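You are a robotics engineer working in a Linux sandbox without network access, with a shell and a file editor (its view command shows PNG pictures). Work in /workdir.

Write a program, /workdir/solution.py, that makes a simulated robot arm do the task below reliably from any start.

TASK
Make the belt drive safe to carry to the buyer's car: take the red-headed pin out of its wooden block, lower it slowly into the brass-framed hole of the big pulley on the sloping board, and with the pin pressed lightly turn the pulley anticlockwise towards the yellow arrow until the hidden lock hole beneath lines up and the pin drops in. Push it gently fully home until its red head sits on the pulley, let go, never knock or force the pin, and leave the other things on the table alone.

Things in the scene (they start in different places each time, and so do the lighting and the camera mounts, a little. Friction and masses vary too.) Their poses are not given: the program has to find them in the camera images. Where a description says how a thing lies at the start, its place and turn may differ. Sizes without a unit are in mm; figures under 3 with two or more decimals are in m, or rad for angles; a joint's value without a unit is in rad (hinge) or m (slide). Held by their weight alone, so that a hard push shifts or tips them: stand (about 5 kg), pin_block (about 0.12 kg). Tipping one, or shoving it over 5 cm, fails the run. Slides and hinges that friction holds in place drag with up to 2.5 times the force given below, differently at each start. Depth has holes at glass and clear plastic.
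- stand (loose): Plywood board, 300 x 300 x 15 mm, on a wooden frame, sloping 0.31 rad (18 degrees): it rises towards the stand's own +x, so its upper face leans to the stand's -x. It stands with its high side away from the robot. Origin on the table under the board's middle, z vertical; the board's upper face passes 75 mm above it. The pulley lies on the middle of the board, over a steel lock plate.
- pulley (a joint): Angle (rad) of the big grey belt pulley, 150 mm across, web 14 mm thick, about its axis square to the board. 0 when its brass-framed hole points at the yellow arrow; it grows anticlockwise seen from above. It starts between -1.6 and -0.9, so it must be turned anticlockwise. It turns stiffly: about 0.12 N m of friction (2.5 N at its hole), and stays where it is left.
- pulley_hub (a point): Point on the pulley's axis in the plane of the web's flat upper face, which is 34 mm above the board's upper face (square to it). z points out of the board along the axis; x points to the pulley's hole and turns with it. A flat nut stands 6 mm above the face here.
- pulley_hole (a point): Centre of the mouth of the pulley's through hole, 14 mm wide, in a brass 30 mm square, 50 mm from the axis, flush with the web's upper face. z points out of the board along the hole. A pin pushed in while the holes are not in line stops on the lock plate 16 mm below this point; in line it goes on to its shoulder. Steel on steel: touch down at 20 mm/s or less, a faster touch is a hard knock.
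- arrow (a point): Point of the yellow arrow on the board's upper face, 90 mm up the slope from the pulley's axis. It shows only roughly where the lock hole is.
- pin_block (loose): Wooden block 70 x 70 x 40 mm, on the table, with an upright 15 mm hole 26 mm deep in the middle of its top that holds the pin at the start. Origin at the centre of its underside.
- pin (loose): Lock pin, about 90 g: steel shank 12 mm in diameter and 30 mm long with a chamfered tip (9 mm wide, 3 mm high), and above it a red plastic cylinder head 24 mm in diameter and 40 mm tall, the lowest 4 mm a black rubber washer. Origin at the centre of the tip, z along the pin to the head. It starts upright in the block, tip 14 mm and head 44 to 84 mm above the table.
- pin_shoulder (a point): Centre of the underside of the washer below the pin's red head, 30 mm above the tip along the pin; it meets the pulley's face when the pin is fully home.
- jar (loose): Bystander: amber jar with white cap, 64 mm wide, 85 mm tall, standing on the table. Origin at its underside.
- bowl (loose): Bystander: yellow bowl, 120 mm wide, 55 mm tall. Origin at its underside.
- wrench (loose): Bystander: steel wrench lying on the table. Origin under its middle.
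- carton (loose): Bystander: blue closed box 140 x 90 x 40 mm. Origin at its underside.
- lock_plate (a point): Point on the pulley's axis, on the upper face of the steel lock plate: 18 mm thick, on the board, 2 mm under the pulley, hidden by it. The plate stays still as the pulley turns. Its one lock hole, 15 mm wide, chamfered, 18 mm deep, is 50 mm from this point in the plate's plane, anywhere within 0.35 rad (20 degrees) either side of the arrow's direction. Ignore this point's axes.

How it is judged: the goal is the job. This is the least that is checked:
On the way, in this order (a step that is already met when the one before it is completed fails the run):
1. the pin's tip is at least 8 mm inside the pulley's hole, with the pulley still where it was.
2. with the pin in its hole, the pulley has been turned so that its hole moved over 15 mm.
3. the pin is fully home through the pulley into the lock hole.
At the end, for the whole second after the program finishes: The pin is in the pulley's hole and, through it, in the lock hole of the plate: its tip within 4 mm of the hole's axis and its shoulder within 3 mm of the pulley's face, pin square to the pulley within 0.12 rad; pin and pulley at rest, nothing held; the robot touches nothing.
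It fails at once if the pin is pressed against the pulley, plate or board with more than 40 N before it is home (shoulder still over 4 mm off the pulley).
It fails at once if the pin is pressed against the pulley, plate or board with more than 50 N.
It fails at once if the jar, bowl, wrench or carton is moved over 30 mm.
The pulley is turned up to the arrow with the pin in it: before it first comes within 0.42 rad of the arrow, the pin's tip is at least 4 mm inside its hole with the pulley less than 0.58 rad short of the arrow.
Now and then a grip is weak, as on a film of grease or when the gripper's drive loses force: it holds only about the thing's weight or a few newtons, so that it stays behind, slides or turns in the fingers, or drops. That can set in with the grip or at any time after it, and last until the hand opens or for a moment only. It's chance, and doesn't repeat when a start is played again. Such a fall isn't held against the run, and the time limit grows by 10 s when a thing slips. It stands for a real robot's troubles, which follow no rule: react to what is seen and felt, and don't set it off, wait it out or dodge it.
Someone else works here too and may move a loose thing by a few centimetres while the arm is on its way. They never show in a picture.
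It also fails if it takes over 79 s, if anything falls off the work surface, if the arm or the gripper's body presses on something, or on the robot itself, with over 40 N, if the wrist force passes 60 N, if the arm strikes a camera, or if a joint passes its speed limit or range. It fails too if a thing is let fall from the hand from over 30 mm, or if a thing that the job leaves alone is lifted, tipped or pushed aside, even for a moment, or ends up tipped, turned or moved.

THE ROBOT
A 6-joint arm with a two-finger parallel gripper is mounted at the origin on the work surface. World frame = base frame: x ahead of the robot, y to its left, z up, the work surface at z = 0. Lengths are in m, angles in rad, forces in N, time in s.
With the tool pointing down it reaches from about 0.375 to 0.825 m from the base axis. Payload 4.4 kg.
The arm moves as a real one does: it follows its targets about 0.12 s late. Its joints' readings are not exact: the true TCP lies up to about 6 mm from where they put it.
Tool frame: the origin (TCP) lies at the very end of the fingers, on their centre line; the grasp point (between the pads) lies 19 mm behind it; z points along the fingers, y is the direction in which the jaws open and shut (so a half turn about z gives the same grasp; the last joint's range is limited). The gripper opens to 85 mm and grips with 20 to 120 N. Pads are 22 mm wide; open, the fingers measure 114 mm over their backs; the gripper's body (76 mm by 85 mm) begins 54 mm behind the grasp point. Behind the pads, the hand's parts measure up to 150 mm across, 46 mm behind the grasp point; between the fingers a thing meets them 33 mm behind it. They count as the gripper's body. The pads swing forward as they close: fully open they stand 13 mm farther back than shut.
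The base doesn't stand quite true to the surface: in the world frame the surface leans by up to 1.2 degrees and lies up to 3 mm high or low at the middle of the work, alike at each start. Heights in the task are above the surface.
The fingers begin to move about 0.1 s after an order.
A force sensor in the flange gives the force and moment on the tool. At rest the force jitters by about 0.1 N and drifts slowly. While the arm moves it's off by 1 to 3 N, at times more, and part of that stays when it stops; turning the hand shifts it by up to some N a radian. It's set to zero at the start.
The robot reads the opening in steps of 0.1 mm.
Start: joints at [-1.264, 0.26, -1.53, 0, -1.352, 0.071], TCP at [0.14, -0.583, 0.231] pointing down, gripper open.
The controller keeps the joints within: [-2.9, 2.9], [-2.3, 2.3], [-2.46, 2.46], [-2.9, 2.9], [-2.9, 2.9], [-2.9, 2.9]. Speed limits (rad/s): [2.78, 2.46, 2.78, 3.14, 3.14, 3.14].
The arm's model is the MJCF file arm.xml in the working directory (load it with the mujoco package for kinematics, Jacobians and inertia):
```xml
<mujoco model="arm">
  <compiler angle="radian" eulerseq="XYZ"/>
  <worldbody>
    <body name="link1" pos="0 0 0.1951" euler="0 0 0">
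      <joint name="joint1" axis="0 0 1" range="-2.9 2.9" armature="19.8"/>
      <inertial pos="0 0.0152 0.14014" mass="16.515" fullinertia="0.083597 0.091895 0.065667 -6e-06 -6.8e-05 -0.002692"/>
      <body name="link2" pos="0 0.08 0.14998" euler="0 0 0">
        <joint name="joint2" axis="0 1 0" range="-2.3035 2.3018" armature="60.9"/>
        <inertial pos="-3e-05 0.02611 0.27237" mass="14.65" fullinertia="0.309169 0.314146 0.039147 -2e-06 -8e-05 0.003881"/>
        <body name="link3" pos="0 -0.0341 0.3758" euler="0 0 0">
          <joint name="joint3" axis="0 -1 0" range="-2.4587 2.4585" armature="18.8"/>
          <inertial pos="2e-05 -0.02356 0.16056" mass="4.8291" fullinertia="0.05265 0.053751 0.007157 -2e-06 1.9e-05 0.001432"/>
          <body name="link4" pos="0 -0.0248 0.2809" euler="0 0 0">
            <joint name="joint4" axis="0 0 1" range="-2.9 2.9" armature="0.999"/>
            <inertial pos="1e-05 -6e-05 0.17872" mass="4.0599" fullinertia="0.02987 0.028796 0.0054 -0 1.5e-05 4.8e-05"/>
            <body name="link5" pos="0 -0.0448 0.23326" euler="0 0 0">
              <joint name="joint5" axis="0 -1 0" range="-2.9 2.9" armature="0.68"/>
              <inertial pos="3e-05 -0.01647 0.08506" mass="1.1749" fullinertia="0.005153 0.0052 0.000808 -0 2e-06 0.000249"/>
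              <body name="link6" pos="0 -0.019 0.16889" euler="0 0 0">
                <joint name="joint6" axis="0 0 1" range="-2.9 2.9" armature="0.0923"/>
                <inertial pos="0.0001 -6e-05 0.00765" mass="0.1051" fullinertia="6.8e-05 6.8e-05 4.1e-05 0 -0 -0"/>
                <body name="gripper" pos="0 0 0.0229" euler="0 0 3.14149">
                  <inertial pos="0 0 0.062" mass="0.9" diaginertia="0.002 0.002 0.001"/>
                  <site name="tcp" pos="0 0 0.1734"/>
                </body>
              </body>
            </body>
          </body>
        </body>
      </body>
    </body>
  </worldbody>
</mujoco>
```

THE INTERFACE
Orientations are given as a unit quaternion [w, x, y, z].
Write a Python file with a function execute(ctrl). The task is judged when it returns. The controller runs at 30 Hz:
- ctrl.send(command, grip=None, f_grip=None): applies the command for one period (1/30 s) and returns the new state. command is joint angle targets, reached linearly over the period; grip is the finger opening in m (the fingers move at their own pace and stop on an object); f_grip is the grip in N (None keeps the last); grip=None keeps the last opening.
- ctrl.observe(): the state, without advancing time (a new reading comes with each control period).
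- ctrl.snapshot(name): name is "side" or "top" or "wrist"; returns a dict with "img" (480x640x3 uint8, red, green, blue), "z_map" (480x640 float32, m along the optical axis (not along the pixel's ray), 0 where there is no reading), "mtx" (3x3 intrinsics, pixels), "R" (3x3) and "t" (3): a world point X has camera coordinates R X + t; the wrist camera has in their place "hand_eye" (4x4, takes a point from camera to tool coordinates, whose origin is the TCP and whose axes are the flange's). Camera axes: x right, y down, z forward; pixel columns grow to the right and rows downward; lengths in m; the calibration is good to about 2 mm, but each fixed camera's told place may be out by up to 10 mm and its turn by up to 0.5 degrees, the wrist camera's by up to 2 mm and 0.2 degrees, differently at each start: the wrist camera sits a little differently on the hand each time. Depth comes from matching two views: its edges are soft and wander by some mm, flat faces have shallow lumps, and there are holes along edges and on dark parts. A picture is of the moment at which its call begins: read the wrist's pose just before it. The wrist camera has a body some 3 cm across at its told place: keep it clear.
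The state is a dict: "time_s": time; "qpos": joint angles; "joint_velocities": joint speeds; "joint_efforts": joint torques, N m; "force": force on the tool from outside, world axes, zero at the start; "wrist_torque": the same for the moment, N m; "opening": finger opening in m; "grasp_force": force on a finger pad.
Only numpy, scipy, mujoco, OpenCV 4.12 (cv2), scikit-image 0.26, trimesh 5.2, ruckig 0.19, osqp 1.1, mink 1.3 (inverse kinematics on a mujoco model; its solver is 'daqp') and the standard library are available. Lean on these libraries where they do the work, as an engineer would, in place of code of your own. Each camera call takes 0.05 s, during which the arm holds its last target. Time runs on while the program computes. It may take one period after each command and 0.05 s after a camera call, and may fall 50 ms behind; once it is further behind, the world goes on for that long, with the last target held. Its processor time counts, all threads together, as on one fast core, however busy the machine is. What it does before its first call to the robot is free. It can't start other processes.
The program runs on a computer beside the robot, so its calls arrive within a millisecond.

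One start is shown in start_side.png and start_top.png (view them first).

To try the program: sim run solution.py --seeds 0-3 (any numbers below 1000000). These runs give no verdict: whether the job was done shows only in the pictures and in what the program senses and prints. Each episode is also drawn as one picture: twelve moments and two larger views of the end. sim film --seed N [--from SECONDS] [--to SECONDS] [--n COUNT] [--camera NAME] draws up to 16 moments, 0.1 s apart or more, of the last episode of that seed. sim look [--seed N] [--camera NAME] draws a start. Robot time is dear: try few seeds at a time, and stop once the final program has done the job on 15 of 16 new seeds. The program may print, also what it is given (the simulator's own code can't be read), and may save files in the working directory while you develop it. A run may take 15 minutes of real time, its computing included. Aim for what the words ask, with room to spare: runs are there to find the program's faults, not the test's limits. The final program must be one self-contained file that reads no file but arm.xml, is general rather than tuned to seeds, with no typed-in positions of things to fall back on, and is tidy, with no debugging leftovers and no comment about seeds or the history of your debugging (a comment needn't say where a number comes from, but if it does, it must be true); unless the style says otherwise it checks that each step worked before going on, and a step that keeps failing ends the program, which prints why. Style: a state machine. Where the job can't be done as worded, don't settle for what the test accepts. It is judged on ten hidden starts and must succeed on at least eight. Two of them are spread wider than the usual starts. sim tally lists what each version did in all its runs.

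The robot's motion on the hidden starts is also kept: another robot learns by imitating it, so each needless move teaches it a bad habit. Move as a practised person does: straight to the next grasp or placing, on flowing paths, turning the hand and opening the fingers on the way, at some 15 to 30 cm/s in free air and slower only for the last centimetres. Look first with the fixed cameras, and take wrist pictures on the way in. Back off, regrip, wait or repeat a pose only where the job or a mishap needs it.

```bash
cd /workdir; ls -la; cat arm.xml | head -5; sim --help; sim run --help; nproc
```

View /workdir/start_side.png

View /workdir/start_top.png

```text
total 788
drwxr-xr-x  3 agent agent   4096 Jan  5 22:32 .
drwxr-xr-x 23 root  root    4096 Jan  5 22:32 ..
-rw-r--r--  1 agent agent   2074 Jan  1  1970 arm.xml
drwxr-xr-x  2 agent agent   4096 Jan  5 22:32 pics
-rw-r--r--  1 agent agent 377725 Jan  1  1970 start_side.png
-rw-r--r--  1 agent agent 409430 Jan  1  1970 start_top.png
<mujoco model="arm">
  <compiler angle="radian" eulerseq="XYZ"/>
  <worldbody>
    <body name="link1" pos="0 0 0.1951" euler="0 0 0">
      <joint name="joint1" axis="0 0 1" range="-2.9 2.9" armature="19.8"/>
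usage: sim [-h] {run,look,film,tally} ...

positional arguments:
  {run,look,film,tally}

options:
  -h, --help            show this help message and exit
usage: sim run [-h] [--seeds SEEDS] [--film] program

positional arguments:
  program

options:
  -h, --help     show this help message and exit
  --seeds SEEDS
  --film
4
```

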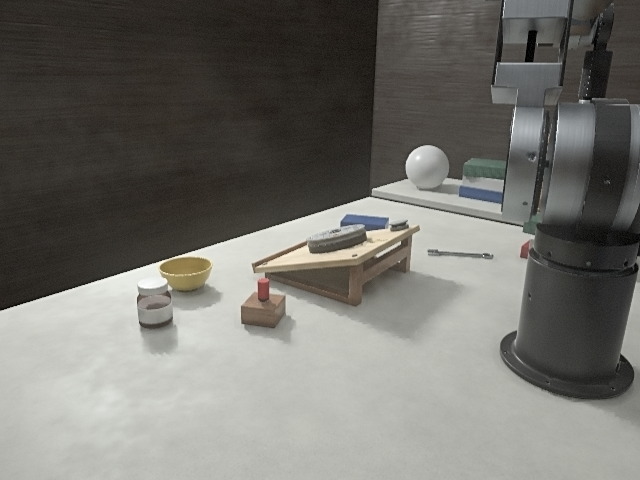

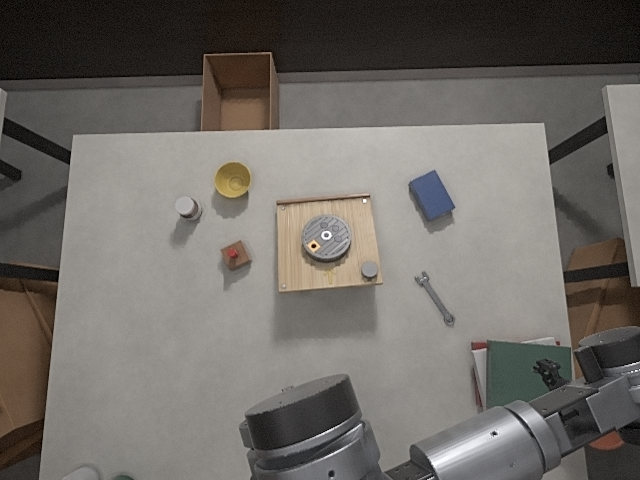

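```bash
cd /workdir; mkdir -p d; cat > grab.py <<'E'
import numpy as np, pickle, time, os
def execute(ctrl):
    s=ctrl.observe(); print(s)
    d={n:ctrl.snapshot(n) for n in ("top","side","wrist")}
    d['s']=s
    for n in ("top","side","wrist"):
        print(n,{k:v for k,v in d[n].items() if k not in('img','z_map')})
    pickle.dump(d,open('d/g_%d.pkl'%int(abs(d['top']['t'][0])*1e6),'wb'))
E
sim run grab.py --seeds 0-3; ls d pics; sim look --help; sim film --help
```

```text
seed 0: ran (1.45 s)
  peaks (forces smoothed over 0.04 s; joint_speed as a share of its limit): {'wrist_N': 0.08, 'joint_speed': 0.0}
  printed:
    {'time_s': 0.0, 'qpos': array([-1.26379992e+00,  2.60497533e-01, -1.53044650e+00,  7.71650743e-05,
           -1.35170137e+00,  7.12955824e-02]), 'joint_velocities': array([ 0.00082352, -0.00042888, -0.00168123, -0.00127596, -0.0013316 ,
            0.00013653]), 'joint_efforts': array([-1.75046926e-01, -5.54689821e+01,  3.60967148e+01, -1.30508628e+00,
            2.10548657e-02,  2.71215980e-03]), 'force': array([0., 0., 0.]), 'wrist_torque': array([-5.14734371e-05, -7.24247704e-04,  4.38104968e-04]), 'grasp_force': 0.0, 'opening': 0.085405}
    top {'mtx': array([[415.00261252,   0.        , 325.68567927],
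           [  0.        , 415.00261252, 235.84141559],
           [  0.        ,   0.        ,   1.        ]]), 'R': array([[ 0.00801302, -0.99989112, -0.01239098],
           [-0.98416155, -0.00569126, -0.17718254],
           [ 0.17709273,  0.01361449, -0.9841    ]]), 't': array([-0.07909616,  0.56355942,  1.2514074 ])}
    side {'mtx': array([[502.39392256,   0.        , 328.4625658 ],
           [  0.        , 502.39392256, 235.82480831],
           [  0.        ,   0.        ,   1.        ]]), 'R': array([[-0.80077893, -0.5989022 , -0.00832204],
           [-0.19455126,  0.27322077, -0.9420723 ],
           [ 0.56648293, -0.75277259, -0.33530661]]), 't': array([0.40285495, 0.20588901, 0.91086498])}
    wrist {'mtx': array([[451.60107309,   0.        , 323.8514234 ],
           [  0.        , 451.60107309, 246.86837845],
           [  0.        ,   0.        ,   1.        ]]), 'hand_eye': array([[-1.85174787e-04, -9.57928828e-01, -2.87005796e-01,
             7.19977312e-02],
           [ 9.99999976e-01, -2.11576163e-04,  6.09748081e-05,
            -1.86781377e-02],
           [-1.19133112e-04, -2.87005778e-01,  9.57928844e-01,
            -1.42139939e-01],
           [ 0.00000000e+00,  0.00000000e+00,  0.00000000e+00,
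             1.00000000e+00]])}
seed 1: ran (1.45 s)
  peaks (forces smoothed over 0.04 s; joint_speed as a share of its limit): {'wrist_N': 0.08, 'joint_speed': 0.0}
  printed:
    {'time_s': 0.0, 'qpos': array([-1.26379793e+00,  2.60499361e-01, -1.53044928e+00,  7.51798084e-05,
           -1.35170081e+00,  7.13008579e-02]), 'joint_velocities': array([-0.00035168,  0.00039955, -0.00143058, -0.00063941,  0.0019386 ,
            0.00161936]), 'joint_efforts': array([-1.73600171e-01, -5.54777306e+01,  3.61000168e+01, -1.30409550e+00,
            2.84272092e-02,  6.25631484e-03]), 'force': array([0., 0., 0.]), 'wrist_torque': array([0.00839444, 0.00559597, 0.00316312]), 'grasp_force': 0.0, 'opening': 0.085405}
    top {'mtx': array([[415.00261252,   0.        , 325.68567927],
           [  0.        , 415.00261252, 235.84141559],
           [  0.        ,   0.        ,   1.        ]]), 'R': array([[ 0.01435562, -0.99985662,  0.00898114],
           [-0.98305671, -0.01575481, -0.18262336],
           [ 0.18273867, -0.0062073 , -0.98314193]]), 't': array([-0.08691567,  0.56040737,  1.22697636])}
    side {'mtx': array([[502.39392256,   0.        , 328.4625658 ],
           [  0.        , 502.39392256, 235.82480831],
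           [  0.        ,   0.        ,   1.        ]]), 'R': array([[-0.81259931, -0.58280642, -0.00436393],
           [-0.18593349,  0.26632641, -0.94577956],
           [ 0.55236863, -0.76772842, -0.32477988]]), 't': array([0.39677585, 0.21531643, 0.90378373])}
    wrist {'mtx': array([[451.60107309,   0.        , 323.8514234 ],
           [  0.        , 451.60107309, 246.86837845],
           [  0.        ,   0.        ,   1.        ]]), 'hand_eye': array([[-1.85174787e-04, -9.57928828e-01, -2.87005796e-01,
             7.19978022e-02],
           [ 9.99999976e-01, -2.11576163e-04,  6.09748081e-05,
            -1.86791469e-02],
           [-1.19133112e-04, -2.87005778e-01,  9.57928844e-01,
            -1.42139155e-01],
           [ 0.00000000e+00,  0.00000000e+00,  0.00000000e+00,
             1.00000000e+00]])}
seed 2: ran (1.45 s)
  peaks (forces smoothed over 0.04 s; joint_speed as a share of its limit): {'wrist_N': 0.08, 'joint_speed': 0.0}
  printed:
    {'time_s': 0.0, 'qpos': array([-1.26379525e+00,  2.60499429e-01, -1.53044800e+00,  7.69790856e-05,
           -1.35170298e+00,  7.13024579e-02]), 'joint_velocities': array([-5.63602601e-04, -6.61482851e-04,  1.10131466e-03,  4.44800181e-05,
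            1.11515047e-03, -1.11306764e-03]), 'joint_efforts': array([-1.75022959e-01, -5.54836114e+01,  3.60964541e+01, -1.30521928e+00,
            2.16602340e-02, -4.76223777e-03]), 'force': array([0., 0., 0.]), 'wrist_torque': array([-0.00012886,  0.00121953,  0.00091964]), 'grasp_force': 0.0, 'opening': 0.085405}
    top {'mtx': array([[415.00261252,   0.        , 325.68567927],
           [  0.        , 415.00261252, 235.84141559],
           [  0.        ,   0.        ,   1.        ]]), 'R': array([[ 0.00150076, -0.99910485, -0.04227576],
           [-0.98378059,  0.00610791, -0.17927196],
           [ 0.1793697 ,  0.04185912, -0.9828908 ]]), 't': array([-0.04592351,  0.56027105,  1.23739844])}
    side {'mtx': array([[502.39392256,   0.        , 328.4625658 ],
           [  0.        , 502.39392256, 235.82480831],
           [  0.        ,   0.        ,   1.        ]]), 'R': array([[-0.79598883, -0.60520971,  0.0110899 ],
           [-0.20047446,  0.24629414, -0.94823478],
           [ 0.57114952, -0.75700753, -0.31737647]]), 't': array([0.4076827 , 0.23450666, 0.91418093])}
    wrist {'mtx': array([[451.60107309,   0.        , 323.8514234 ],
           [  0.        , 451.60107309, 246.86837845],
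           [  0.        ,   0.        ,   1.        ]]), 'hand_eye': array([[-1.85174787e-04, -9.57928828e-01, -2.87005796e-01,
             7.19980393e-02],
           [ 9.99999976e-01, -2.11576163e-04,  6.09748081e-05,
            -1.86778004e-02],
           [-1.19133112e-04, -2.87005778e-01,  9.57928844e-01,
            -1.42139447e-01],
           [ 0.00000000e+00,  0.00000000e+00,  0.00000000e+00,
             1.00000000e+00]])}
seed 3: ran (1.45 s)
  peaks (forces smoothed over 0.04 s; joint_speed as a share of its limit): {'wrist_N': 0.08, 'joint_speed': 0.0}
  printed:
    {'time_s': 0.0, 'qpos': array([-1.26379718e+00,  2.60499070e-01, -1.53044999e+00,  7.67524293e-05,
           -1.35169812e+00,  7.12998070e-02]), 'joint_velocities': array([-0.00084347,  0.00094908,  0.0002066 ,  0.00038277, -0.00025031,
           -0.00071398]), 'joint_efforts': array([-1.80606846e-01, -5.54934919e+01,  3.60949511e+01, -1.29773442e+00,
            2.48084792e-02, -9.13217655e-04]), 'force': array([0., 0., 0.]), 'wrist_torque': array([-0.00660848,  0.00103507,  0.00503781]), 'grasp_force': 0.0, 'opening': 0.085405}
    top {'mtx': array([[415.00261252,   0.        , 325.68567927],
           [  0.        , 415.00261252, 235.84141559],
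           [  0.        ,   0.        ,   1.        ]]), 'R': array([[ 0.01490687, -0.9997904 , -0.01403359],
           [-0.99002631, -0.01279195, -0.14030062],
           [ 0.1400917 ,  0.01598506, -0.99000949]]), 't': array([-0.09119718,  0.5419398 ,  1.2846649 ])}
    side {'mtx': array([[502.39392256,   0.        , 328.4625658 ],
           [  0.        , 502.39392256, 235.82480831],
           [  0.        ,   0.        ,   1.        ]]), 'R': array([[-0.80390068, -0.59464863,  0.01169203],
           [-0.20653704,  0.26067292, -0.94307586],
           [ 0.55775098, -0.76055416, -0.3323721 ]]), 't': array([0.41114679, 0.21036512, 0.91439993])}
    wrist {'mtx': array([[451.60107309,   0.        , 323.8514234 ],
           [  0.        , 451.60107309, 246.86837845],
           [  0.        ,   0.        ,   1.        ]]), 'hand_eye': array([[-1.85174787e-04, -9.57928828e-01, -2.87005796e-01,
             7.19980912e-02],
           [ 9.99999976e-01, -2.11576163e-04,  6.09748081e-05,
            -1.86778720e-02],
           [-1.19133112e-04, -2.87005778e-01,  9.57928844e-01,
            -1.42139285e-01],
           [ 0.00000000e+00,  0.00000000e+00,  0.00000000e+00,
             1.00000000e+00]])}
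4 run
d:
g_45923.pkl
g_79096.pkl
g_86915.pkl
g_91197.pkl

pics:
usage: sim look [-h] [--seed SEED] [--camera CAMERA]

options:
  -h, --help       show this help message and exit
  --seed SEED
  --camera CAMERA
usage: sim film [-h] [--seed SEED] [--from START] [--to STOP] [--n N]
                [--camera CAMERA]

options:
  -h, --help       show this help message and exit
  --seed SEED
  --from START
  --to STOP
  --n N
  --camera CAMERA
```

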